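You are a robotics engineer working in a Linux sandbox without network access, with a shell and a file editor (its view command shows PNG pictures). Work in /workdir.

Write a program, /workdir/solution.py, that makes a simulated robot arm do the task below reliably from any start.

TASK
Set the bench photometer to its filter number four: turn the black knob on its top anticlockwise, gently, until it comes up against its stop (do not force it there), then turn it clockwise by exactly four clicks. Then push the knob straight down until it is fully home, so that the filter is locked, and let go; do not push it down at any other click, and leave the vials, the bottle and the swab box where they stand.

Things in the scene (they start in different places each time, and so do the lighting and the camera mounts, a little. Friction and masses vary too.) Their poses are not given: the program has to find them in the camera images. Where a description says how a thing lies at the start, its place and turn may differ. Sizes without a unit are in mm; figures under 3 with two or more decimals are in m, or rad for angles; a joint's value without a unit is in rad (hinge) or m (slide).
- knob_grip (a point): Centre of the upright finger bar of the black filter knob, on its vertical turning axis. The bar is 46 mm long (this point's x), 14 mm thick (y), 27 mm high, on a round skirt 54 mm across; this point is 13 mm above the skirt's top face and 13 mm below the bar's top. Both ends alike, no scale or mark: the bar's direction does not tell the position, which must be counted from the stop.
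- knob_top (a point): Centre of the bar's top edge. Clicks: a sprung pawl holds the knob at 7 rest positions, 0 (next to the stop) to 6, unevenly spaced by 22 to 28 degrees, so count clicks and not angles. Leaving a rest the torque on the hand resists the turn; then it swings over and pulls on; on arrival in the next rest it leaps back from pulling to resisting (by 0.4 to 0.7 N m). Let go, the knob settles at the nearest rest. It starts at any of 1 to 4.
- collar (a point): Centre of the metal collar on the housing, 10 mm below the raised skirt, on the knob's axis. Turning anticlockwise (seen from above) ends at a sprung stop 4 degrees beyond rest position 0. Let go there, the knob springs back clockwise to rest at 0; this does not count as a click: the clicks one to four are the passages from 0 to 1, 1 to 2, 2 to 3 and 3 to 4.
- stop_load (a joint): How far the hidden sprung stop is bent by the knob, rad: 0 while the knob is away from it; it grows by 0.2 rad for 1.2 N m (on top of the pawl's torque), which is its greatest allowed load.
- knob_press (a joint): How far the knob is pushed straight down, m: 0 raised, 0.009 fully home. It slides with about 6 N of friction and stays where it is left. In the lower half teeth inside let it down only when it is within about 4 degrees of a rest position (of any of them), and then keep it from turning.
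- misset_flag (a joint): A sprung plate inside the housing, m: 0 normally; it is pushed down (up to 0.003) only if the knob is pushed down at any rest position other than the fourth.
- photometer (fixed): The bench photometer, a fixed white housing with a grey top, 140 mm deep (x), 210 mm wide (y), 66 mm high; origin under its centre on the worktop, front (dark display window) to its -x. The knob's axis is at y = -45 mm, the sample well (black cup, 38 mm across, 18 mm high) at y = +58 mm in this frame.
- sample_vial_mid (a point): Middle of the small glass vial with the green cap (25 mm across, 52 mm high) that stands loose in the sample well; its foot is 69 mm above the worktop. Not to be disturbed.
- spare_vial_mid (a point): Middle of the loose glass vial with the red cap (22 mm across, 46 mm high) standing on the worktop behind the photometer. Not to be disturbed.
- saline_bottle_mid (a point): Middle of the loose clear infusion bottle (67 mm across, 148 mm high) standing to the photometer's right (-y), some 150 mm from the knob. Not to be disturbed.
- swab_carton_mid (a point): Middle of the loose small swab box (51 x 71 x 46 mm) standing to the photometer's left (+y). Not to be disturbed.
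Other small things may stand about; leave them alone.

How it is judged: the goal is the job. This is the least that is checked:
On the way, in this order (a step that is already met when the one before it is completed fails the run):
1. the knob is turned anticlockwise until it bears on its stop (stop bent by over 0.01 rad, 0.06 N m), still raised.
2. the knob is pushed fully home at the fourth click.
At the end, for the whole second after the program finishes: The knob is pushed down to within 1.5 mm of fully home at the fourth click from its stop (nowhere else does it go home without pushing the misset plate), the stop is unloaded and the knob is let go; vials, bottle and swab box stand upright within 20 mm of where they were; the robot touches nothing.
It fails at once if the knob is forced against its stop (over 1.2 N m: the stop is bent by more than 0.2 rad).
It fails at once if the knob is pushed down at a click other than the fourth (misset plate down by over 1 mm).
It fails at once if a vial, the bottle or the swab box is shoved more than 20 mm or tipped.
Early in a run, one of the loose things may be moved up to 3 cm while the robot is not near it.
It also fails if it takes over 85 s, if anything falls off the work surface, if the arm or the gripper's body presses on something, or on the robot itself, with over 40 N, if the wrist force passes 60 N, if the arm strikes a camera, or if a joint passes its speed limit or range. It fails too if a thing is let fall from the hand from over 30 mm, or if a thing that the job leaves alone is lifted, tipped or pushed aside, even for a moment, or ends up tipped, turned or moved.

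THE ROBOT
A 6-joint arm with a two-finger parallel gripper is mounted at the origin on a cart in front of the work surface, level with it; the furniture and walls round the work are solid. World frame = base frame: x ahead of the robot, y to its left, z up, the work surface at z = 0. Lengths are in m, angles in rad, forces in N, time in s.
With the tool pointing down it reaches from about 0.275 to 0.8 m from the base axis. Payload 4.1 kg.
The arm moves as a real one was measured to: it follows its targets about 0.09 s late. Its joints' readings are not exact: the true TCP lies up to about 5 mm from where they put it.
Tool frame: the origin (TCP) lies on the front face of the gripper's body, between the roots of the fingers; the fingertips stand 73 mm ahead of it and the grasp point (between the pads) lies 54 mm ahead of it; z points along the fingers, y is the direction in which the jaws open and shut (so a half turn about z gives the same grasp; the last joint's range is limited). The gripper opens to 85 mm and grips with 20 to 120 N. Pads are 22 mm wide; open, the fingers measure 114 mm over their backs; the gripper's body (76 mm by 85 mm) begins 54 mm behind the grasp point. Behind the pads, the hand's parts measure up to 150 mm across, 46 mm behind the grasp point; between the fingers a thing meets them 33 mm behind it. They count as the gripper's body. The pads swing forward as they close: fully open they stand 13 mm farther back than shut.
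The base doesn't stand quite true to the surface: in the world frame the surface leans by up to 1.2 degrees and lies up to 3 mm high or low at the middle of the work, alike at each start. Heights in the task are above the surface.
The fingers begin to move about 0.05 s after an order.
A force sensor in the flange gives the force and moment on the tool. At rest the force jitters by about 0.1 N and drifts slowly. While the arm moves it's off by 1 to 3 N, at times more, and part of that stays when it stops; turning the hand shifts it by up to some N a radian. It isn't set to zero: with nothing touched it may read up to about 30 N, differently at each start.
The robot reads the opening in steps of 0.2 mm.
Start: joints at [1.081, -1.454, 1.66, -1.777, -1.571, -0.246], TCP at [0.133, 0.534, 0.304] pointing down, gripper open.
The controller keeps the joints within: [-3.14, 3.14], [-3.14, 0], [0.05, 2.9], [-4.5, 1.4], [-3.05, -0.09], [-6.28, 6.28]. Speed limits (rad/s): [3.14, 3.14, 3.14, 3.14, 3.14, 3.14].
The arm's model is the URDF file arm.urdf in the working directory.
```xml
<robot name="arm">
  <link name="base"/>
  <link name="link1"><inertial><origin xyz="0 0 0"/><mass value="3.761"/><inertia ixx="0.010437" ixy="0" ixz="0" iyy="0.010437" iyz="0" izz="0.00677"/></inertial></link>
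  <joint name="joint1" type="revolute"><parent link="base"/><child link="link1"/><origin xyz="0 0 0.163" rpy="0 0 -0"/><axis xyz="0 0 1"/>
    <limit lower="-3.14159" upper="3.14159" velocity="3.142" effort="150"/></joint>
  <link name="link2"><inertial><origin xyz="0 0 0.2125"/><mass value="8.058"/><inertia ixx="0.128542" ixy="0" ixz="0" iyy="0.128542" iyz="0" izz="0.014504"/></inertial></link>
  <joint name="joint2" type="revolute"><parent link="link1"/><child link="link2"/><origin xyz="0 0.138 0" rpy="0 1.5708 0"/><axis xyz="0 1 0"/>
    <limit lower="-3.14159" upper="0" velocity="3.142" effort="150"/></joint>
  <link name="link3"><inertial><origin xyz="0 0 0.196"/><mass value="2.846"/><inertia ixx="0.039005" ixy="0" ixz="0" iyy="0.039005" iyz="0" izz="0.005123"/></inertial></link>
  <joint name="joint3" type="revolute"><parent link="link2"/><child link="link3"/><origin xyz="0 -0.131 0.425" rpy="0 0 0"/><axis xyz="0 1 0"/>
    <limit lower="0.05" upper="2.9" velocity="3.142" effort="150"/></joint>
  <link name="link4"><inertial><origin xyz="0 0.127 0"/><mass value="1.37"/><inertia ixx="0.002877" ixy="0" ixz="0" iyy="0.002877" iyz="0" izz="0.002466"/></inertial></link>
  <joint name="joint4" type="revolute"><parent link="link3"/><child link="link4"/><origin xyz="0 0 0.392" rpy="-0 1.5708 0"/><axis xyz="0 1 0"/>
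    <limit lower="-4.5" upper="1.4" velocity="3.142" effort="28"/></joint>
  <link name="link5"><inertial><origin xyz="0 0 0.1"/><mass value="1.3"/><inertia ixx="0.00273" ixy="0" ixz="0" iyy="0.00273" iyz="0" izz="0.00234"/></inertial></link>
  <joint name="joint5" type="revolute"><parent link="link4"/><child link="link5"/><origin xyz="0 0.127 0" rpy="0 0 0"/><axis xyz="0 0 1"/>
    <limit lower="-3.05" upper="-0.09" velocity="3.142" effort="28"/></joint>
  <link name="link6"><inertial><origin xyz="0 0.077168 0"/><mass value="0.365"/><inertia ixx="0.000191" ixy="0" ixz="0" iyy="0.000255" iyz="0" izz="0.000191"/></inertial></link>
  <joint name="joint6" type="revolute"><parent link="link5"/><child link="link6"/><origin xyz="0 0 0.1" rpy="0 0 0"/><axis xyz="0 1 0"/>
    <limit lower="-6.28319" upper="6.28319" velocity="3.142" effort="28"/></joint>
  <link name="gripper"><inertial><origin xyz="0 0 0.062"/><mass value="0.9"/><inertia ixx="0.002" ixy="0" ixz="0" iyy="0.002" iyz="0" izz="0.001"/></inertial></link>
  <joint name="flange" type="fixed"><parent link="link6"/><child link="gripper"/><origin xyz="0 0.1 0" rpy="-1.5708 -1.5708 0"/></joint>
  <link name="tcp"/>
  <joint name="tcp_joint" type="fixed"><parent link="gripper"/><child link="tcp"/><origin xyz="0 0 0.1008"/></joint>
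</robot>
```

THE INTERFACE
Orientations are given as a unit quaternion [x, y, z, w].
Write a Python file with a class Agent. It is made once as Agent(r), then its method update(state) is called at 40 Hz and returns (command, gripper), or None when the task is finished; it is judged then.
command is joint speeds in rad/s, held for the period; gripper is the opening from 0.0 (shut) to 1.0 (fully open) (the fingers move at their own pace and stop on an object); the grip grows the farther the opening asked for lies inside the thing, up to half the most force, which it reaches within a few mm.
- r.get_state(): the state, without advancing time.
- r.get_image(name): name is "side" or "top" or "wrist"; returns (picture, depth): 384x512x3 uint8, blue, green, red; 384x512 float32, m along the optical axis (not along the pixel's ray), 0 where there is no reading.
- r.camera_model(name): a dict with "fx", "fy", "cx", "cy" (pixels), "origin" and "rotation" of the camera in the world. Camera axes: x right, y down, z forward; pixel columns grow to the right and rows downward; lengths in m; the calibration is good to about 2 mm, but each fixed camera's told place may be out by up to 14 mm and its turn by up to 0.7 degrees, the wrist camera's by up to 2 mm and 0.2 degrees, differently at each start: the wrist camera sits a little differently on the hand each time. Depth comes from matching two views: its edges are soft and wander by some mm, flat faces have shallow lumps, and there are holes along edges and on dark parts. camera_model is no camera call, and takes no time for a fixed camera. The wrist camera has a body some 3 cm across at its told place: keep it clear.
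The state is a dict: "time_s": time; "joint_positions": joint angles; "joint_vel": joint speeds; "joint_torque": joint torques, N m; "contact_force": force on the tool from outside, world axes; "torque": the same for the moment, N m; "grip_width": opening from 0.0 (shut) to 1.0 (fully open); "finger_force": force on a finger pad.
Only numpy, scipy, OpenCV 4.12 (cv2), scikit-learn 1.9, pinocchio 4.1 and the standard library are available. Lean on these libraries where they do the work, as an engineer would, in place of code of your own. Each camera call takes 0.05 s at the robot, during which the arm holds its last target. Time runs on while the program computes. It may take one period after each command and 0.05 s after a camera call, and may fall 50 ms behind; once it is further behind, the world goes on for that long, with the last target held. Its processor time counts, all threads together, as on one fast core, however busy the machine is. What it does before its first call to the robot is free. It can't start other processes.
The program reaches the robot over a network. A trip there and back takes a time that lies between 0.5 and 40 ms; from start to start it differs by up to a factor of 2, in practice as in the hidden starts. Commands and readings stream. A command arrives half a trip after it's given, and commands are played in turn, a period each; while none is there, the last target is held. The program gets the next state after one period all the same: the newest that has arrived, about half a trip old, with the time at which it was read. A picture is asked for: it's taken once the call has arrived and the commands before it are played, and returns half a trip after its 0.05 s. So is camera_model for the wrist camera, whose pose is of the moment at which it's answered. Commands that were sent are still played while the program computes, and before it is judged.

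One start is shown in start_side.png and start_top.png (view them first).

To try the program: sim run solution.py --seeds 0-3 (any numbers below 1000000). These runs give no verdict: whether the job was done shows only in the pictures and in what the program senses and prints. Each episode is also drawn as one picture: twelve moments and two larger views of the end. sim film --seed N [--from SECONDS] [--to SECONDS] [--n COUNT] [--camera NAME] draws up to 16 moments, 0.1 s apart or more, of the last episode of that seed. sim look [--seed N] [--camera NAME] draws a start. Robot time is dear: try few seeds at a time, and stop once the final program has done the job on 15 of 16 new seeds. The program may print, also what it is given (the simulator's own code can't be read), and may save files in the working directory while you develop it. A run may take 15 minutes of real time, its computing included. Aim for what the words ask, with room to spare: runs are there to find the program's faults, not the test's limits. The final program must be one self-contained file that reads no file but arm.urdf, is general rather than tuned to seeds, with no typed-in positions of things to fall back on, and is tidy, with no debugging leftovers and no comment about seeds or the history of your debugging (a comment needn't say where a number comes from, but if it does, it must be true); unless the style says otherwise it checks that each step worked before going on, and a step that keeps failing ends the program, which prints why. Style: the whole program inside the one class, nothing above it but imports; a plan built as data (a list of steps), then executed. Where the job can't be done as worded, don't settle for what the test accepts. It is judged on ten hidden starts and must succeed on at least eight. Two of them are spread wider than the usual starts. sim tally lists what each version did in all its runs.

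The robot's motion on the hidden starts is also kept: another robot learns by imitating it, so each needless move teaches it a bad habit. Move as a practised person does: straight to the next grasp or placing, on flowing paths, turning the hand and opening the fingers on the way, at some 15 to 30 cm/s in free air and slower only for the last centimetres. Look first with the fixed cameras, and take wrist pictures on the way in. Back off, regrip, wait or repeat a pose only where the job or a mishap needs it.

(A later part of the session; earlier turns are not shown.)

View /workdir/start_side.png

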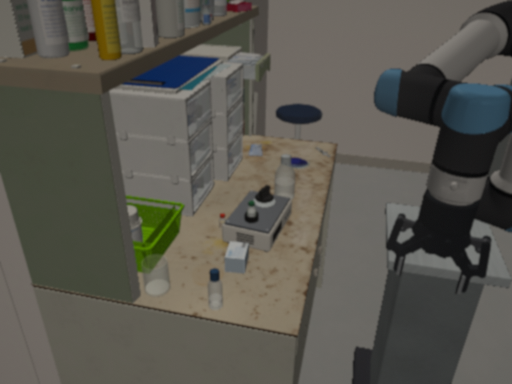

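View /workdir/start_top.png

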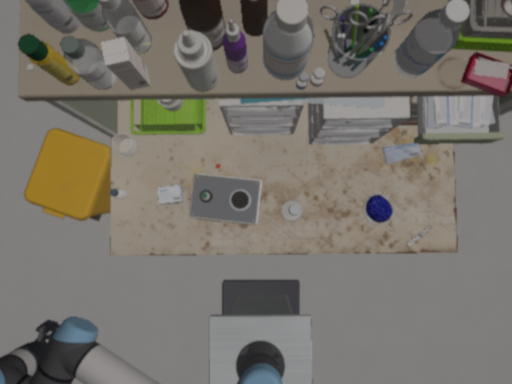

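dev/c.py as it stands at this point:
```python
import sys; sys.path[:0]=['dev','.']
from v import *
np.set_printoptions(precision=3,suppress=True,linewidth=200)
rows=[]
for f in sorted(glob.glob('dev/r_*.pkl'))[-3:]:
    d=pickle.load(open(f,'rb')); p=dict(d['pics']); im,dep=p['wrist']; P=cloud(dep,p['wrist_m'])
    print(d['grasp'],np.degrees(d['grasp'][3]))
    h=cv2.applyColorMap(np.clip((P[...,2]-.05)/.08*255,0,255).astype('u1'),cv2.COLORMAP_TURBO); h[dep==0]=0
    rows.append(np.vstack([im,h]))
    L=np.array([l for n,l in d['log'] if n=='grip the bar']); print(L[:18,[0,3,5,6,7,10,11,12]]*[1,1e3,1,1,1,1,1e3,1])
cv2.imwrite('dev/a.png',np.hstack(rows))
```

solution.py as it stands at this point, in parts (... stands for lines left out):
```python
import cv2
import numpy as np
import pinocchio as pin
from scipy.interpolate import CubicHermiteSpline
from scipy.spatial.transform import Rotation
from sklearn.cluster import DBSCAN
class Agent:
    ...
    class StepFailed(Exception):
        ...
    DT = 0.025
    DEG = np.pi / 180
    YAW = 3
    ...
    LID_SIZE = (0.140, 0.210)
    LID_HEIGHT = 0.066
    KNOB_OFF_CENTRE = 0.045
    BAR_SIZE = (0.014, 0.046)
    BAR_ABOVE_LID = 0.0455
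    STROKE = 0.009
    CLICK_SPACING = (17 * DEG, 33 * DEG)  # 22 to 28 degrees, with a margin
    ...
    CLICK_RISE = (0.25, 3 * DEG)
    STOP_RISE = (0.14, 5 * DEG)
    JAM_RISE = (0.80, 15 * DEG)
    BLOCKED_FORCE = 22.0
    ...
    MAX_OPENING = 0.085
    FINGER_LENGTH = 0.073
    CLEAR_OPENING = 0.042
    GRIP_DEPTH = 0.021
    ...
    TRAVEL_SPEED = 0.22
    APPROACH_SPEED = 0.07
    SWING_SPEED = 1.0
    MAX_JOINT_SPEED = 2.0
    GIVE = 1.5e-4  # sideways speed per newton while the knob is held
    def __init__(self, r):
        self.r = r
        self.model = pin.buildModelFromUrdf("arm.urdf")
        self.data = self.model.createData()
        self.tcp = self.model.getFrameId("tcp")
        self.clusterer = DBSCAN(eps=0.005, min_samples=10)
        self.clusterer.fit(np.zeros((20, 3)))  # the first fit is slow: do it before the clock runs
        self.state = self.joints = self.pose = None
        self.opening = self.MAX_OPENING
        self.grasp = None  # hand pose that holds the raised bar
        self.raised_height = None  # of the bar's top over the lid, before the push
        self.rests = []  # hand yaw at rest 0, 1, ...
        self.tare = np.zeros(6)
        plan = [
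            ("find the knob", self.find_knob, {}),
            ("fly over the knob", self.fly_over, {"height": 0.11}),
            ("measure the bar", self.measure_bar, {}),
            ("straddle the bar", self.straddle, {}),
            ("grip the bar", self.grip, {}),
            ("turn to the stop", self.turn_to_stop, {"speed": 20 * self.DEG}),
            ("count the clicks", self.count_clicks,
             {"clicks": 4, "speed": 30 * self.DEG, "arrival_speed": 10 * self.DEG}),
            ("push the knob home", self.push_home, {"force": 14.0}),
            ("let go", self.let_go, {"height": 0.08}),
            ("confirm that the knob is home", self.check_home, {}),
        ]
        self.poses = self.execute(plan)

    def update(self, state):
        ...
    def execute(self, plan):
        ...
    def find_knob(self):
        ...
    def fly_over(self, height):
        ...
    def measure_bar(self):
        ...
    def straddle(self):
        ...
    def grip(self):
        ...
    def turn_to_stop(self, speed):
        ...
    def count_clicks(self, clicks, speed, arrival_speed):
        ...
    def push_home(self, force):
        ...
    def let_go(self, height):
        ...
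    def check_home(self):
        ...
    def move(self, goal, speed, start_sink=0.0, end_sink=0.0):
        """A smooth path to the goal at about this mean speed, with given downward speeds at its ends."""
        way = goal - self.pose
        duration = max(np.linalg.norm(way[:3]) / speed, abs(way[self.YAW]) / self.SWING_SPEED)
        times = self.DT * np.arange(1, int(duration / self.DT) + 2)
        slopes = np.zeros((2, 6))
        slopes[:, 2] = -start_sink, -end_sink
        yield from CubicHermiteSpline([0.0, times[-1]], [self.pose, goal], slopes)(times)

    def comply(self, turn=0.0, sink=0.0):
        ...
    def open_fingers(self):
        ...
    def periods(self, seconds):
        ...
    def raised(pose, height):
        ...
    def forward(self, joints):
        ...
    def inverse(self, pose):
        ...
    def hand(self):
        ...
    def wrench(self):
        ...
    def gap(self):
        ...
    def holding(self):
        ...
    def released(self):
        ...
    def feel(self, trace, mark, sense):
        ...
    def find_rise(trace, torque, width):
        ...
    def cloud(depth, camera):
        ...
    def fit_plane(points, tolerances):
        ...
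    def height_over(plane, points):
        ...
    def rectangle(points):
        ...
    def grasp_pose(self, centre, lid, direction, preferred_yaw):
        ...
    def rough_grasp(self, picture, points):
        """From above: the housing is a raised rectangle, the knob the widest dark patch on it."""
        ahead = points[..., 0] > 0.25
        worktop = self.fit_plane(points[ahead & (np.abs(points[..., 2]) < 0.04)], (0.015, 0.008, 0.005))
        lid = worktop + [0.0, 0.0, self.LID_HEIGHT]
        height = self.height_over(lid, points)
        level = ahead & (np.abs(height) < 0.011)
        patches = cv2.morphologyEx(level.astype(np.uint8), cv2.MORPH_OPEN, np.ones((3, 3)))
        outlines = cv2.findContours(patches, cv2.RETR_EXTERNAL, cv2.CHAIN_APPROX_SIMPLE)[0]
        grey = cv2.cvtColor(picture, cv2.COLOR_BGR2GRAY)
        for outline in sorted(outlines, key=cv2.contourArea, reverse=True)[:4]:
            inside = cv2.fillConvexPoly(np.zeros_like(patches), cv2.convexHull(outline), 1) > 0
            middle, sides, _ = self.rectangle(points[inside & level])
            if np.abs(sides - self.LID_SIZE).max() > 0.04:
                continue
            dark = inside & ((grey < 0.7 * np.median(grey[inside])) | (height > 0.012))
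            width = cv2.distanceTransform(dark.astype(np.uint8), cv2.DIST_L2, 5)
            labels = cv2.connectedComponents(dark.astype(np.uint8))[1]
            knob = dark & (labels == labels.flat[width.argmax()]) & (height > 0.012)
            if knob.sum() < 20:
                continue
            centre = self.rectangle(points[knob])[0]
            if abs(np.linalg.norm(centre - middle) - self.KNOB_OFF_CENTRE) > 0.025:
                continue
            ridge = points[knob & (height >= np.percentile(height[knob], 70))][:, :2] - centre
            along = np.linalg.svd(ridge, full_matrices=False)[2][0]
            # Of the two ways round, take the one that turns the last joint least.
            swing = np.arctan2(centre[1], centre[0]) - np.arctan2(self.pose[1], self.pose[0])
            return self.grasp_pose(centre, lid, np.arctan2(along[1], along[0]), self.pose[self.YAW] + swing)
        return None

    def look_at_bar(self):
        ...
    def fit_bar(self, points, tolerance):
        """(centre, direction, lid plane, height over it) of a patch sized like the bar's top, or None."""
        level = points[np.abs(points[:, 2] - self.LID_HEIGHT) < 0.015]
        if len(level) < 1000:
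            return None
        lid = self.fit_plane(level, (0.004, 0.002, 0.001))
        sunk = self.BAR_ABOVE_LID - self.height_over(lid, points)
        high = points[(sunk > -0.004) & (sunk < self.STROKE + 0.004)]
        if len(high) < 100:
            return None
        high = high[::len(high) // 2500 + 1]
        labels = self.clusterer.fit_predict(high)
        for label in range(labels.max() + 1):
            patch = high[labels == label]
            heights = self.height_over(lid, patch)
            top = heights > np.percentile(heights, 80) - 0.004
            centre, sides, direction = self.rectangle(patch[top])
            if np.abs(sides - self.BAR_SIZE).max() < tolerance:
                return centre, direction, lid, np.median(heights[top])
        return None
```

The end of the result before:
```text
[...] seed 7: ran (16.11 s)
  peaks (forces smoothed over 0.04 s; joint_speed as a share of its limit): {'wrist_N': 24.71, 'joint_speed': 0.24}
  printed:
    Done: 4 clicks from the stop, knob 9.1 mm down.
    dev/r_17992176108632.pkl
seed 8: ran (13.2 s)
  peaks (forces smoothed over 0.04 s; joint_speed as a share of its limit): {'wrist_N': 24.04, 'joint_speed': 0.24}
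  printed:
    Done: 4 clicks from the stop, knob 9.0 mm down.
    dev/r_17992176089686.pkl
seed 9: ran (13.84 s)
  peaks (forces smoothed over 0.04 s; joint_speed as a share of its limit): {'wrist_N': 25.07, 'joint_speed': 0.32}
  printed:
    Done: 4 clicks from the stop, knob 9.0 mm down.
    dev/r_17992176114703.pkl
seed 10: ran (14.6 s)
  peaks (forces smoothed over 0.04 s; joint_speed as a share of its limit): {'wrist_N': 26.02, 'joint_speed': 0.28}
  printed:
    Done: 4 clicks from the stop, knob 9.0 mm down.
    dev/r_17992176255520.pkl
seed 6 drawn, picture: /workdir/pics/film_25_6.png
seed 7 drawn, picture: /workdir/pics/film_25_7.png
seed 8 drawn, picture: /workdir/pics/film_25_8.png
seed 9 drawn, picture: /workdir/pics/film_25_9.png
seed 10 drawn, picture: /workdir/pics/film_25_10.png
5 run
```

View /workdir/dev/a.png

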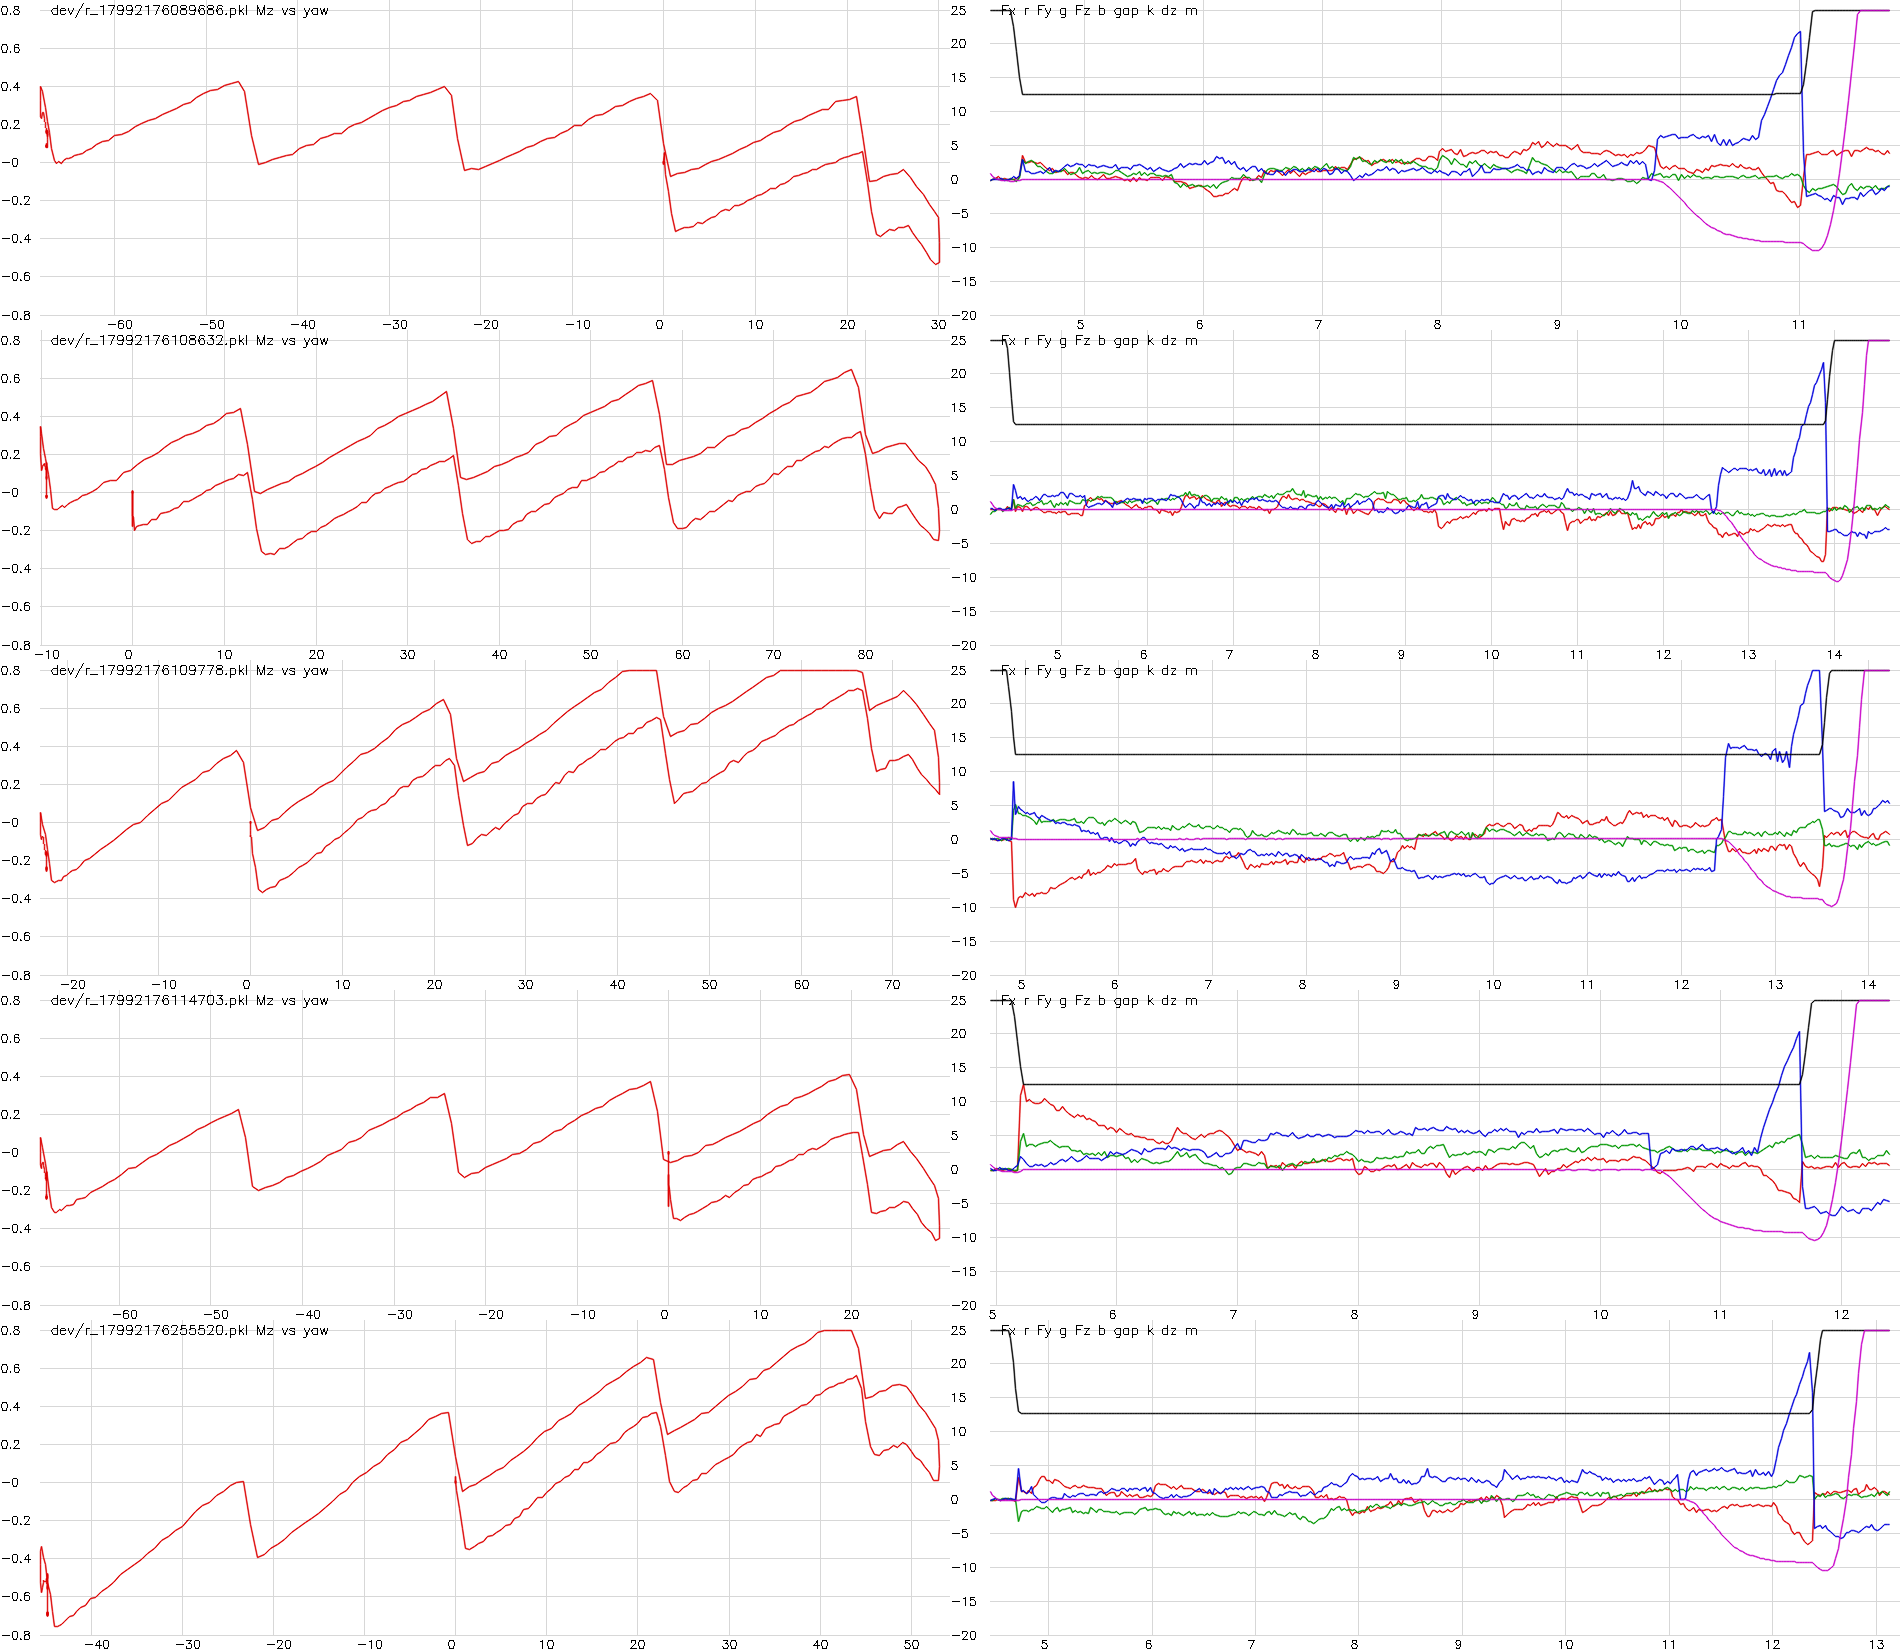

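```bash
cd /workdir; sed -i 's/{"force": 14.0}/{"force": 7.0}/' solution.py; sed -i 's/the knob the widest dark patch on it/the knob the widest dark or tall patch on it/' solution.py; python - <<'E'
import pickle,glob,numpy as np
from solution import Agent
np.set_printoptions(precision=1,suppress=True,linewidth=220)
a=Agent(None); a.pose=np.array([.133,.534,.304,1.33,0,0])
for f in sorted(glob.glob('dev/r_*.pkl')):
    d=pickle.load(open(f,'rb')); p=dict(d['pics']); g=a.rough_grasp(p['top'][0],a.cloud(p['top'][1],p['top_m']))
    print(d['grasp'][:2]*1e3,(g-d['grasp'])[:4]*[1e3,1e3,1e3,57.3],[n for n,_ in d['pics'] if '_' not in n])
L=np.array([l for n,l in d['log']]); t=np.arange(0,5,.1); P=np.array([np.interp(t,L[:,0],L[:,i]) for i in (1,2,3)]).T; print(np.linalg.norm(np.diff(P,axis=0),axis=1)*1000)
E
sed -n 1,150p solution.py
```

View /workdir/pics/film_25_9.png

```text
[502.8  65.6] [-7.5 14.  -4.2  2.8] ['top', 'wrist']
[559.3 -33.8] [10.9 -1.   3.9 -0. ] ['top', 'wrist']
[540.2 -45.1] [ 7.3 -2.1  6.2 -0.8] ['top', 'wrist']
[447.1  -5.5] [-0.7  0.7 -5.7 -0.3] ['top', 'wrist', 'wrist']
[513.  -33.3] [  0.3 -10.5   9.8  -4.8] ['top', 'wrist', 'wrist']
[478.  -87.1] [-7.7  4.7 -5.6  1.3] ['top', 'wrist', 'wrist']
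[515.8  73.8] [ -0.  -12.7   6.8  -3.3] ['top', 'wrist', 'wrist']
[524.8  67.7] [-1.1 -6.4 -1.3 -2.7] ['top', 'wrist', 'wrist']
[459.  -90.1] [-3.4 -8.8  2.9  3. ] ['top', 'wrist', 'wrist']
[ 439.7 -172.5] [11.4  0.9  6.4 -1.9] ['top', 'wrist', 'wrist']
[472.1 -43.9] [ 2.1  0.4 -2.6 -2.6] ['top', 'wrist', 'wrist']
[ 0.   0.7  3.9  7.6 11.2 14.6 17.6 20.4 22.8 25.  26.9 28.6 29.9 31.  31.8 32.4 32.6 32.6 32.3 31.8 30.9 29.8 28.5 26.8 24.9 22.8 20.4 17.8 15.  12.1  9.3  6.5  3.9  8.  12.6 14.7 15.  13.7 10.6  7.6  6.8  6.2  5.2
  3.7  1.9  0.3  0.1  0.2  0. ]
import cv2
import numpy as np
import pinocchio as pin
from scipy.interpolate import CubicHermiteSpline
from scipy.spatial.transform import Rotation
from sklearn.cluster import DBSCAN


class Agent:
    """Sets the photometer to filter four: find the knob, feel for the stop, count clicks, push.

    A step of the plan that moves is a generator that yields one hand pose per control period.
    A pose is [x, y, z, yaw, lean about x, lean about y] of the TCP, fingers pointing down.
    Yaw grows anticlockwise, seen from above. Units are m, rad, s, N and N m.
    """

    class StepFailed(Exception):
        """A step's check did not hold."""

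    DT = 0.025
    DEG = np.pi / 180
    YAW = 3

    # Photometer
    LID_SIZE = (0.140, 0.210)
    LID_HEIGHT = 0.066
    KNOB_OFF_CENTRE = 0.045
    BAR_SIZE = (0.014, 0.046)
    BAR_ABOVE_LID = 0.0455
    STROKE = 0.009
    CLICK_SPACING = (17 * DEG, 33 * DEG)  # 22 to 28 degrees, with a margin

    # Feel of the knob. The sensor's zero shifts as the hand turns, so the resisting
    # torque is judged only by its rise: (at least this much, within this angle).
    CLICK_RISE = (0.25, 3 * DEG)
    STOP_RISE = (0.14, 5 * DEG)
    JAM_RISE = (0.80, 15 * DEG)
    BLOCKED_FORCE = 22.0

    # Hand
    MAX_OPENING = 0.085
    FINGER_LENGTH = 0.073
    CLEAR_OPENING = 0.042
    GRIP_DEPTH = 0.021

    # Motion
    TRAVEL_SPEED = 0.22
    APPROACH_SPEED = 0.07
    SWING_SPEED = 1.0
    MAX_JOINT_SPEED = 2.0
    GIVE = 1.5e-4  # sideways speed per newton while the knob is held

    def __init__(self, r):
        self.r = r
        self.model = pin.buildModelFromUrdf("arm.urdf")
        self.data = self.model.createData()
        self.tcp = self.model.getFrameId("tcp")
        self.clusterer = DBSCAN(eps=0.005, min_samples=10)
        self.clusterer.fit(np.zeros((20, 3)))  # the first fit is slow: do it before the clock runs
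        self.state = self.joints = self.pose = None
        self.opening = self.MAX_OPENING
        self.grasp = None  # hand pose that holds the raised bar
        self.raised_height = None  # of the bar's top over the lid, before the push
        self.rests = []  # hand yaw at rest 0, 1, ...
        self.tare = np.zeros(6)
        plan = [
            ("find the knob", self.find_knob, {}),
            ("fly over the knob", self.fly_over, {"height": 0.11}),
            ("measure the bar", self.measure_bar, {}),
            ("straddle the bar", self.straddle, {}),
            ("grip the bar", self.grip, {}),
            ("turn to the stop", self.turn_to_stop, {"speed": 20 * self.DEG}),
            ("count the clicks", self.count_clicks,
             {"clicks": 4, "speed": 30 * self.DEG, "arrival_speed": 10 * self.DEG}),
            ("push the knob home", self.push_home, {"force": 7.0}),
            ("let go", self.let_go, {"height": 0.08}),
            ("confirm that the knob is home", self.check_home, {}),
        ]
        self.poses = self.execute(plan)

    def update(self, state):
        self.state = state
        if self.joints is None:
            self.joints = np.array(state["joint_positions"])
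            self.pose = np.r_[self.hand(), 0.0, 0.0]
        pose = next(self.poses, None)
        if pose is None:
            return None
        self.pose = pose
        speeds = (self.inverse(pose) - self.joints) / self.DT
        speeds /= max(1.0, np.abs(speeds).max() / self.MAX_JOINT_SPEED)
        self.joints = self.joints + speeds * self.DT
        return speeds, self.opening / self.MAX_OPENING

    def execute(self, plan):
        for name, step, arguments in plan:
            try:
                yield from step(**arguments) or ()
            except self.StepFailed as reason:
                print(f"Giving up: could not {name}: {reason}")
                if self.opening < self.CLEAR_OPENING:
                    yield from self.open_fingers()
                return

    # ---------------------------------------------------------------- steps

    def find_knob(self):
        for _ in range(3):
            picture, depth = self.r.get_image("top")
            self.grasp = self.rough_grasp(picture, self.cloud(depth, self.r.camera_model("top")))
            if self.grasp is not None:
                return
            yield self.pose
        raise self.StepFailed("the top camera shows no housing with a black knob")

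    def fly_over(self, height):
        yield from self.move(self.raised(self.grasp, height), self.TRAVEL_SPEED,
                             end_sink=self.APPROACH_SPEED)

    def measure_bar(self):
        centre, direction, lid, self.raised_height = self.look_at_bar()
        self.grasp = self.grasp_pose(centre, lid, direction, self.pose[self.YAW])

    def straddle(self):
        """Line up above the bar while sinking, then lower the fingers on both sides of it."""
        self.opening = self.CLEAR_OPENING
        sink = self.APPROACH_SPEED
        yield from self.move(self.raised(self.grasp, self.GRIP_DEPTH + 0.008), 0.13, sink, sink)
        self.tare += self.wrench()
        for pose in self.move(self.grasp, 0.7 * sink, sink):
            if self.wrench()[2] > 6.0:
                raise self.StepFailed("the fingers met something on the way down")
            yield pose

    def grip(self):
        """Close on the bar; the force sensor is zeroed just before the pads reach it."""
        self.opening = 0.0
        held = 0
        for _ in self.periods(2.0):
            if self.gap() > self.BAR_SIZE[0] + 0.010:
                self.tare += 0.5 * self.wrench()
            held = held + 1 if self.holding() else 0
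            if held >= 4:
                return
            yield self.comply()
        raise self.StepFailed(f"the fingers stopped {1000 * self.gap():.0f} mm apart")

    def turn_to_stop(self, speed):
        """Past a rest the pawl's resistance fades; only past rest 0 does it grow again."""
        mark = self.hand()[self.YAW]  # the start, which may lie between rests; later the last rest
```

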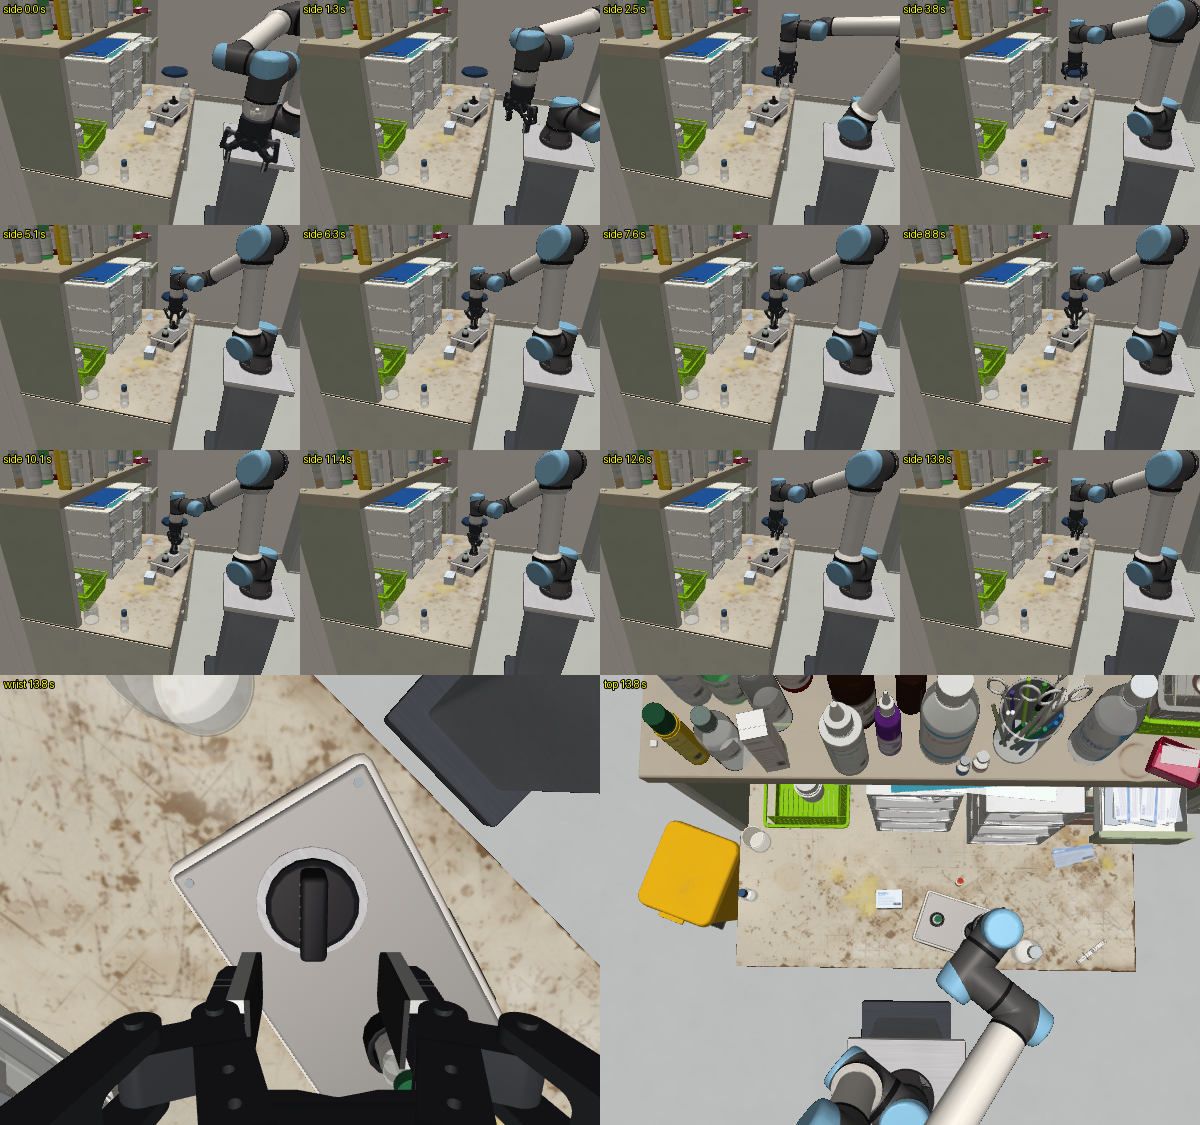

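```bash
cd /workdir; python - <<'E'
s=open('solution.py').read()
a=s.index("    def fly_over"); b=s.index("    def measure_bar")
s=s[:a]+'''    def fly_over(self, height):
        """Go straight there, bowing outwards only if the line passes too near the base."""
        path = self.move(self.raised(self.grasp, height), self.TRAVEL_SPEED, end_sink=self.APPROACH_SPEED)
        radii = np.linalg.norm(path[:, :2], axis=1)
        bow = path[radii.argmin(), :2] * max(0.0, self.MIN_REACH / radii.min() - 1.0)
        progress = np.linalg.norm(path[:, :2] - self.pose[:2], axis=1)
        progress /= progress[-1]
        path[:, :2] += np.outer(4 * progress * (1 - progress), bow)
        yield from path

'''+s[b:]
s=s.replace("yield from CubicHermiteSpline","return CubicHermiteSpline").replace("    MAX_JOINT_SPEED = 2.0\n","    MAX_JOINT_SPEED = 2.0\n    MIN_REACH = 0.35\n")
open('solution.py','w').write(s)
E
python - <<'E'
import pickle,glob,numpy as np,cv2
from solution import Agent
np.set_printoptions(precision=1,suppress=True,linewidth=220)
a=Agent(None); a.pose=np.array([.133,.534,.304,1.33,0,0]); rng=np.random.default_rng(0)
a.grasp=np.array([.38,-.3,.16,0,0,0]); p=np.array(list(a.fly_over(.11))); print(np.hypot(*p[:,:2].T).min(),p[-1]*1e3)
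for f in sorted(glob.glob('dev/r_*.pkl')):
    d=pickle.load(open(f,'rb')); P=d['pics']; top,tm,wm,w=[o for _,o in P[:4]]
    Fz=np.array([l[7] for n,l in d['log'] if n=='straddle the bar'])[-22:]
    def fit(dep,tol):
        s=a.cloud(dep,wm).reshape(-1,3); return a.fit_bar(s[np.hypot(*(s[:,:2]-d['grasp'][:2]).T)<.1],tol)
    ref=fit(w[1],.003); out=[]
    for k in range(6):
        n=cv2.GaussianBlur(rng.normal(size=w[1].shape),(0,0),2); dep=w[1].copy(); dep[(n>0)&(w[0].mean(2)<80)]=0
        b=next((b for t in (.003,.004,.005,.006) if (b:=fit(dep,t)) is not None),None); out.append(np.nan if b is None else 1e3*np.linalg.norm(b[0]-ref[0]))
    o2=[]
    for gain in (.3,2.2):
        dep=np.where((top[1]>0)&(rng.random(top[1].shape)>.02),top[1]+rng.normal(0,.002,top[1].shape),0)
        g=a.rough_grasp(cv2.convertScaleAbs(top[0],alpha=gain),a.cloud(dep,tm)); o2.append(np.nan if g is None else 1e3*np.linalg.norm((g-d['grasp'])[:2]))
    print('Fz',round(Fz.max(),1),'holes',np.array(out),'top',np.array(o2))
E
```

```text
0.34917778318210396 [ 380. -300.  270.    0.    0.    0.]
Fz 1.0 holes [0.2 nan nan 0.3 2.  0.1] top [14.6 16.1]
Fz 1.4 holes [0.1 nan 0.2 0.4 1.9 0.3] top [10.8  9. ]
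Fz 0.8 holes [0.  0.1 0.2 0.3 nan 0.2] top [8.3 7.7]
Fz 0.7 holes [0.  1.2 0.4 0.1 0.  0. ] top [3.5 1.8]
Fz 0.5 holes [0.  nan 0.1 0.1 0.1 0.1] top [10.5 10.5]
Fz 0.6 holes [0.3 0.3 0.1 0.3 nan 0. ] top [9.8 8.5]
Fz 0.5 holes [0.4 0.6 0.5 1.1 0.2 nan] top [12.6 11.4]
Fz 1.1 holes [0.6 0.4 0.2 0.3 0.  2.5] top [5.6 4.9]
Fz 0.7 holes [0.  0.1 0.1 0.1 0.  0. ] top [10.2  7.8]
Fz 0.9 holes [0.6 0.  0.1 0.3 0.1 0.1] top [12.7 11.9]
Fz 0.5 holes [0.1 0.4 0.1 0.1 0.5 0.1] top [1.3 2.1]
```

```bash
cd /workdir; python - <<'E'
s=open('solution.py').read()
s=s.replace("        self.clusterer = DBSCAN(eps=0.005, min_samples=10)\n        self.clusterer.fit(","        DBSCAN().fit(")
s=s.replace("self.clusterer.fit_predict(high)","DBSCAN(eps=2 * tolerance, min_samples=15).fit_predict(high)")
open('solution.py','w').write(s)
import pickle,glob,numpy as np,cv2,time
from solution import Agent
np.set_printoptions(precision=1,suppress=True,linewidth=220)
a=Agent(None); rng=np.random.default_rng(0)
for f in sorted(glob.glob('dev/r_*.pkl')):
    d=pickle.load(open(f,'rb')); P=d['pics']; top,tm,wm,w=[o for _,o in P[:4]]
    def fit(dep,tol,m=wm):
        s=a.cloud(dep,m).reshape(-1,3); return a.fit_bar(s[np.hypot(*(s[:,:2]-d['grasp'][:2]).T)<.1],tol)
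    t0=time.process_time(); ref=fit(w[1],.003); t0=time.process_time()-t0; out=[]
    for k in range(6):
        n=cv2.GaussianBlur(rng.normal(size=w[1].shape),(0,0),2); dep=w[1].copy(); dep[(n>0)&(w[0].mean(2)<80)]=0
        b=next((b for t in (.003,.004,.005,.006) if (b:=fit(dep,t)) is not None),None); out.append(np.nan if b is None else 1e3*np.linalg.norm(b[0]-ref[0]))
    print(np.array(out),round(t0,3),fit(d['end'][0][1],.003,d['end'][1]) is not None)
E
sim run solution.py --seeds 100-107
```

```text
[0.2 0.3 0.7 0.3 2.  0.1] 0.032 True
[0.3 0.1 0.7 1.2 0.5 0.2] 0.022 True
[0.4 1.2 0.6 0.3 0.3 0.2] 0.019 True
[0.5 0.  0.6 0.  0.1 0.2] 0.026 True
[0.3 0.  0.1 0.1 0.1 0.3] 0.023 True
[0.1 0.3 0.1 0.1 0.2 0. ] 0.024 True
[0.1 0.2 0.  0.5 0.5 0.3] 0.02 True
[0.3 0.4 0.3 0.1 0.6 0.9] 0.021 True
[1.3 0.  0.  0.  0.3 0.1] 0.022 True
[0.  0.4 0.  0.1 0.3 0. ] 0.02 True
[0.2 0.4 0.3 0.2 0.  0.7] 0.021 True
seed 100: ran (15.58 s)
  peaks (forces smoothed over 0.04 s; joint_speed as a share of its limit): {'wrist_N': 17.55, 'joint_speed': 0.29}
  printed:
    Done: 4 clicks from the stop, knob 9.1 mm down.
seed 101: ran (16.48 s)
  peaks (forces smoothed over 0.04 s; joint_speed as a share of its limit): {'wrist_N': 17.33, 'joint_speed': 0.23}
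  printed:
    Done: 4 clicks from the stop, knob 9.0 mm down.
seed 102: ran (16.41 s)
  peaks (forces smoothed over 0.04 s; joint_speed as a share of its limit): {'wrist_N': 16.97, 'joint_speed': 0.27}
  printed:
    Done: 4 clicks from the stop, knob 9.0 mm down.
seed 103: ran (15.56 s)
  peaks (forces smoothed over 0.04 s; joint_speed as a share of its limit): {'wrist_N': 18.1, 'joint_speed': 0.31}
  printed:
    Done: 4 clicks from the stop, knob 9.0 mm down.
seed 104: ran (15.01 s)
  peaks (forces smoothed over 0.04 s; joint_speed as a share of its limit): {'wrist_N': 17.27, 'joint_speed': 0.25}
  printed:
    Done: 4 clicks from the stop, knob 8.9 mm down.
seed 105: ran (14.65 s)
  peaks (forces smoothed over 0.04 s; joint_speed as a share of its limit): {'wrist_N': 17.35, 'joint_speed': 0.23}
  printed:
    Done: 4 clicks from the stop, knob 9.0 mm down.
seed 106: ran (14.11 s)
  peaks (forces smoothed over 0.04 s; joint_speed as a share of its limit): {'wrist_N': 16.14, 'joint_speed': 0.28}
  printed:
    Done: 4 clicks from the stop, knob 9.0 mm down.
seed 107: ran (12.9 s)
  peaks (forces smoothed over 0.04 s; joint_speed as a share of its limit): {'wrist_N': 16.95, 'joint_speed': 0.28}
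  printed:
    Done: 4 clicks from the stop, knob 9.0 mm down.
seed 100 drawn, picture: /workdir/pics/film_33_100.png
seed 101 drawn, picture: /workdir/pics/film_33_101.png
seed 102 drawn, picture: /workdir/pics/film_33_102.png
seed 103 drawn, picture: /workdir/pics/film_33_103.png
seed 104 drawn, picture: /workdir/pics/film_33_104.png
seed 105 drawn, picture: /workdir/pics/film_33_105.png
seed 106 drawn, picture: /workdir/pics/film_33_106.png
seed 107 drawn, picture: /workdir/pics/film_33_107.png
8 run
```

```bash
cd /workdir; sim run solution.py --seeds 108-115 | grep -v -e drawn -e printed; sim tally; python - <<'E'
import cv2,glob,numpy as np
I=[cv2.resize(cv2.imread(glob.glob(f'pics/film_*_{s}.png')[0])[675:],(500,188),interpolation=cv2.INTER_AREA) for s in range(100,116)]
cv2.imwrite('dev/a.png',np.vstack([np.hstack(I[i:i+4]) for i in range(0,16,4)]))
E
sed -n 150,300p solution.py
```

View /workdir/dev/a.png

```text
seed 108: ran (14.76 s)
  peaks (forces smoothed over 0.04 s; joint_speed as a share of its limit): {'wrist_N': 16.62, 'joint_speed': 0.26}
    Done: 4 clicks from the stop, knob 9.0 mm down.
seed 109: ran (14.89 s)
  peaks (forces smoothed over 0.04 s; joint_speed as a share of its limit): {'wrist_N': 19.52, 'joint_speed': 0.25}
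    Done: 4 clicks from the stop, knob 8.9 mm down.
seed 110: ran (13.46 s)
  peaks (forces smoothed over 0.04 s; joint_speed as a share of its limit): {'wrist_N': 17.39, 'joint_speed': 0.31}
    Done: 4 clicks from the stop, knob 8.9 mm down.
seed 111: ran (14.76 s)
  peaks (forces smoothed over 0.04 s; joint_speed as a share of its limit): {'wrist_N': 16.34, 'joint_speed': 0.29}
    Done: 4 clicks from the stop, knob 9.2 mm down.
seed 112: ran (13.72 s)
  peaks (forces smoothed over 0.04 s; joint_speed as a share of its limit): {'wrist_N': 18.0, 'joint_speed': 0.26}
    Done: 4 clicks from the stop, knob 9.0 mm down.
seed 113: ran (13.35 s)
  peaks (forces smoothed over 0.04 s; joint_speed as a share of its limit): {'wrist_N': 17.07, 'joint_speed': 0.23}
    Done: 4 clicks from the stop, knob 9.1 mm down.
seed 114: ran (17.16 s)
  peaks (forces smoothed over 0.04 s; joint_speed as a share of its limit): {'wrist_N': 16.09, 'joint_speed': 0.28}
    Done: 4 clicks from the stop, knob 9.0 mm down.
seed 115: ran (13.81 s)
  peaks (forces smoothed over 0.04 s; joint_speed as a share of its limit): {'wrist_N': 17.34, 'joint_speed': 0.27}
    Done: 4 clicks from the stop, knob 8.9 mm down.
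8 run
version 1, probe.py: 6 runs, on seeds 0-5; peak wrist force 0 N, highest fall 0 mm, largest shift of a thing to be left alone 0 mm
version 2, probe.py: 4 runs, on seeds 0-3; peak wrist force 1 N, highest fall 0 mm, largest shift of a thing to be left alone 0 mm
version 3, logged.py: 3 runs, on seeds 0-2; peak wrist force 7 N, highest fall 0 mm, largest shift of a thing to be left alone 0 mm
version 4, logged.py: 4 runs, on seeds 3-6; peak wrist force 1 N, highest fall 0 mm, largest shift of a thing to be left alone 0 mm
version 5, logged.py: 3 runs, on seeds 3-5; peak wrist force 21 N, highest fall 0 mm, largest shift of a thing to be left alone 0 mm
version 6, logged.py: 5 runs, on seeds 6-10; peak wrist force 26 N, highest fall 0 mm, largest shift of a thing to be left alone 0 mm
version 7, solution.py as it stands: 16 runs, on seeds 100-115; peak wrist force 20 N, highest fall 0 mm, largest shift of a thing to be left alone 0 mm
                return
            yield self.comply()
        raise self.StepFailed(f"the fingers stopped {1000 * self.gap():.0f} mm apart")

    def turn_to_stop(self, speed):
        """Past a rest the pawl's resistance fades; only past rest 0 does it grow again."""
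        mark = self.hand()[self.YAW]  # the start, which may lie between rests; later the last rest
        clicked = False
        trace = []
        for _ in self.periods(5 * self.CLICK_SPACING[1] / speed):
            turned = self.feel(trace, mark, +1)
            if clicked and turned < self.CLICK_SPACING[0]:
                if self.find_rise(trace, *self.STOP_RISE) is not None:
                    self.rests = [mark]
                    return
            elif (leap := self.find_rise(trace, *self.CLICK_RISE)) is not None:
                mark, clicked, trace = mark + leap, True, []
            yield self.comply(turn=speed)
        raise self.StepFailed("no stop was felt")

    def count_clicks(self, clicks, speed, arrival_speed):
        """Turn clockwise from the stop, counting the leaps after rest 0, and slow down for the last."""
        shortest, longest = self.CLICK_SPACING
        trace = []
        for _ in self.periods(clicks * longest / arrival_speed):
            turned = self.feel(trace, self.rests[-1], -1)
            if turned > longest:
                break
            if turned > shortest and (leap := self.find_rise(trace, *self.CLICK_RISE)) is not None:
                self.rests.append(self.rests[-1] - leap)
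                if len(self.rests) > clicks:
                    return
                turned, trace = 0.0, []
            easing = turned / shortest if len(self.rests) == clicks else 0.0
            yield self.comply(turn=-np.interp(easing, [0.7, 1.1], [speed, arrival_speed]))
        raise self.StepFailed(f"click {len(self.rests)} was not felt")

    def push_home(self, force):
        """Centre on the last rest and push until the knob resists by this much over its friction."""
        top = self.hand()[2]
        self.tare[2] += self.wrench()[2]
        friction = 0.0
        for _ in self.periods(4.0):
            travel, push = top - self.hand()[2], self.wrench()[2]
            if travel < 0.75 * self.STROKE:
                if push > self.BLOCKED_FORCE:
                    raise self.StepFailed(f"it is blocked after {1000 * travel:.1f} mm")
                friction += 0.3 * (push - friction)
            elif push > friction + force:
                return
            ordered = (top - self.pose[2]) / self.STROKE
            yield self.comply(turn=8.0 * (self.rests[-1] - self.pose[self.YAW]),
                              sink=np.interp(ordered, [0.65, 1.0], [0.018, 0.003]))
        raise self.StepFailed("it never bottomed out")

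    def let_go(self, height):
        yield from self.open_fingers()
        if not self.released():
            raise self.StepFailed("the fingers did not open")
        yield from self.move(self.raised(self.pose, height), 0.12)

    def check_home(self):
        sunk = self.raised_height - self.look_at_bar()[3]
        if sunk < self.STROKE - 0.0015:
            raise self.StepFailed(f"it stands only {1000 * sunk:.1f} mm lower than before")
        print(f"Done: {len(self.rests) - 1} clicks from the stop, knob {1000 * sunk:.1f} mm down.")

    # ---------------------------------------------------------------- motion

    def move(self, goal, speed, start_sink=0.0, end_sink=0.0):
        """A smooth path to the goal at about this mean speed, with given downward speeds at its ends."""
        way = goal - self.pose
        duration = max(np.linalg.norm(way[:3]) / speed, abs(way[self.YAW]) / self.SWING_SPEED)
        times = self.DT * np.arange(1, int(duration / self.DT) + 2)
        slopes = np.zeros((2, 6))
        slopes[:, 2] = -start_sink, -end_sink
        return CubicHermiteSpline([0.0, times[-1]], [self.pose, goal], slopes)(times)

    def comply(self, turn=0.0, sink=0.0):
        """The next pose with the knob in hand: turn and sink at these speeds, give way sideways."""
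        force = self.wrench()[:3]
        if np.linalg.norm(force) > 40.0:
            raise self.StepFailed("the force on the hand is too high")
        side = force[:2] * (1.0 - 1.5 / max(np.linalg.norm(force[:2]), 1.5))
        return self.pose + self.DT * np.r_[self.GIVE * side, -sink, turn, 0.0, 0.0]

    def open_fingers(self):
        self.opening = self.CLEAR_OPENING
        for _ in self.periods(1.0):
            if self.released():
                return
            yield self.pose

    def periods(self, seconds):
        return range(round(seconds / self.DT))

    @staticmethod
    def raised(pose, height):
        return pose + [0.0, 0.0, height, 0.0, 0.0, 0.0]

    def forward(self, joints):
        pin.framesForwardKinematics(self.model, self.data, np.asarray(joints))
        return self.data.oMf[self.tcp].copy()

    def inverse(self, pose):
        """Joint angles for a pose close to the present target."""
        rotation = pin.exp3(np.r_[pose[4:], 0.0]) @ pin.rpy.rpyToMatrix(np.pi, 0.0, pose[self.YAW])
        joints = self.joints.copy()
        for _ in range(2):
            tool = self.forward(joints)
            error = np.r_[pose[:3] - tool.translation, pin.log3(rotation @ tool.rotation.T)]
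            jacobian = pin.computeFrameJacobian(self.model, self.data, joints, self.tcp,
                                                pin.LOCAL_WORLD_ALIGNED)
            joints += np.linalg.solve(jacobian, error)
        return joints

    # ---------------------------------------------------------------- touch

    def hand(self):
        """Measured [x, y, z, yaw] of the TCP, the yaw unwrapped to lie near its target."""
        tool = self.forward(self.state["joint_positions"])
        yaw = np.arctan2(tool.rotation[1, 0], tool.rotation[0, 0])
        if self.pose is not None:
            yaw = np.unwrap([self.pose[self.YAW], yaw])[1]
        return np.r_[tool.translation, yaw]

    def wrench(self):
        return np.r_[self.state["contact_force"], self.state["torque"]] - self.tare

    def gap(self):
        return self.state["grip_width"] * self.MAX_OPENING

    def holding(self):
        return abs(self.gap() - self.BAR_SIZE[0]) < 0.004 and self.state["finger_force"] > 10.0

    def released(self):
        return self.gap() > self.BAR_SIZE[0] + 0.006

    def feel(self, trace, mark, sense):
        """Add (angle past the mark, resisting torque) to the trace and return that angle.

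        The trace begins a little past the mark, where the leap of that rest is over.
        """
        if not self.holding():
            raise self.StepFailed("the bar slipped from the fingers")
        turned = sense * (self.hand()[self.YAW] - mark)
        if turned < self.CLICK_RISE[1]:
            trace.clear()
        if not trace or turned > trace[-1][0]:
            trace.append((turned, -sense * self.wrench()[5]))
        if self.find_rise(trace, *self.JAM_RISE) is not None:
```

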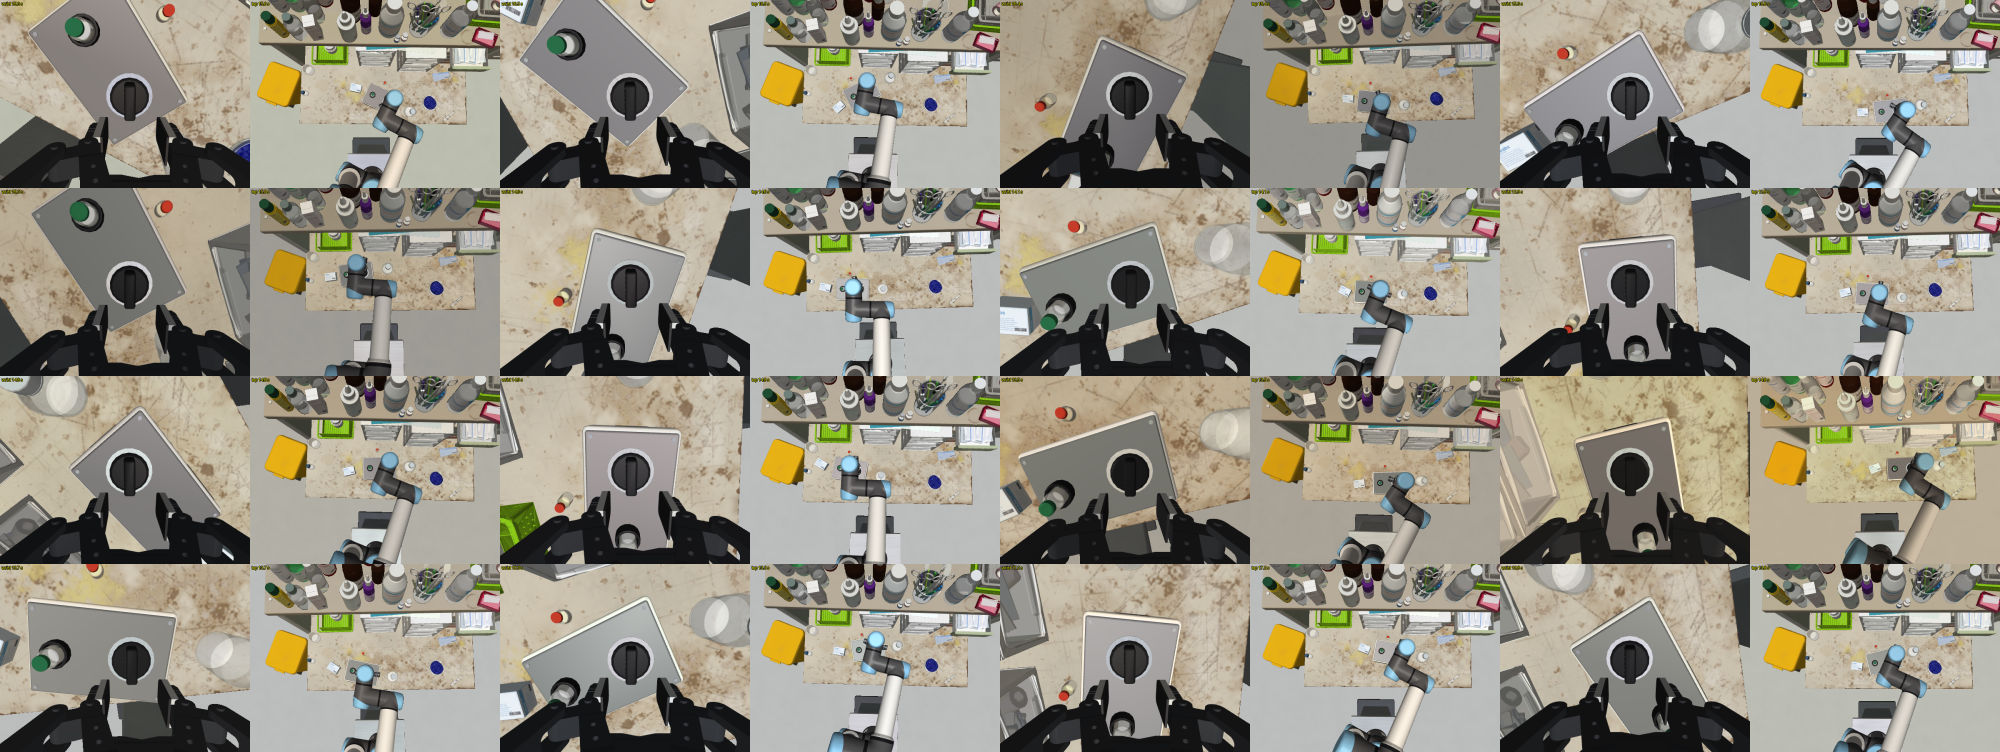

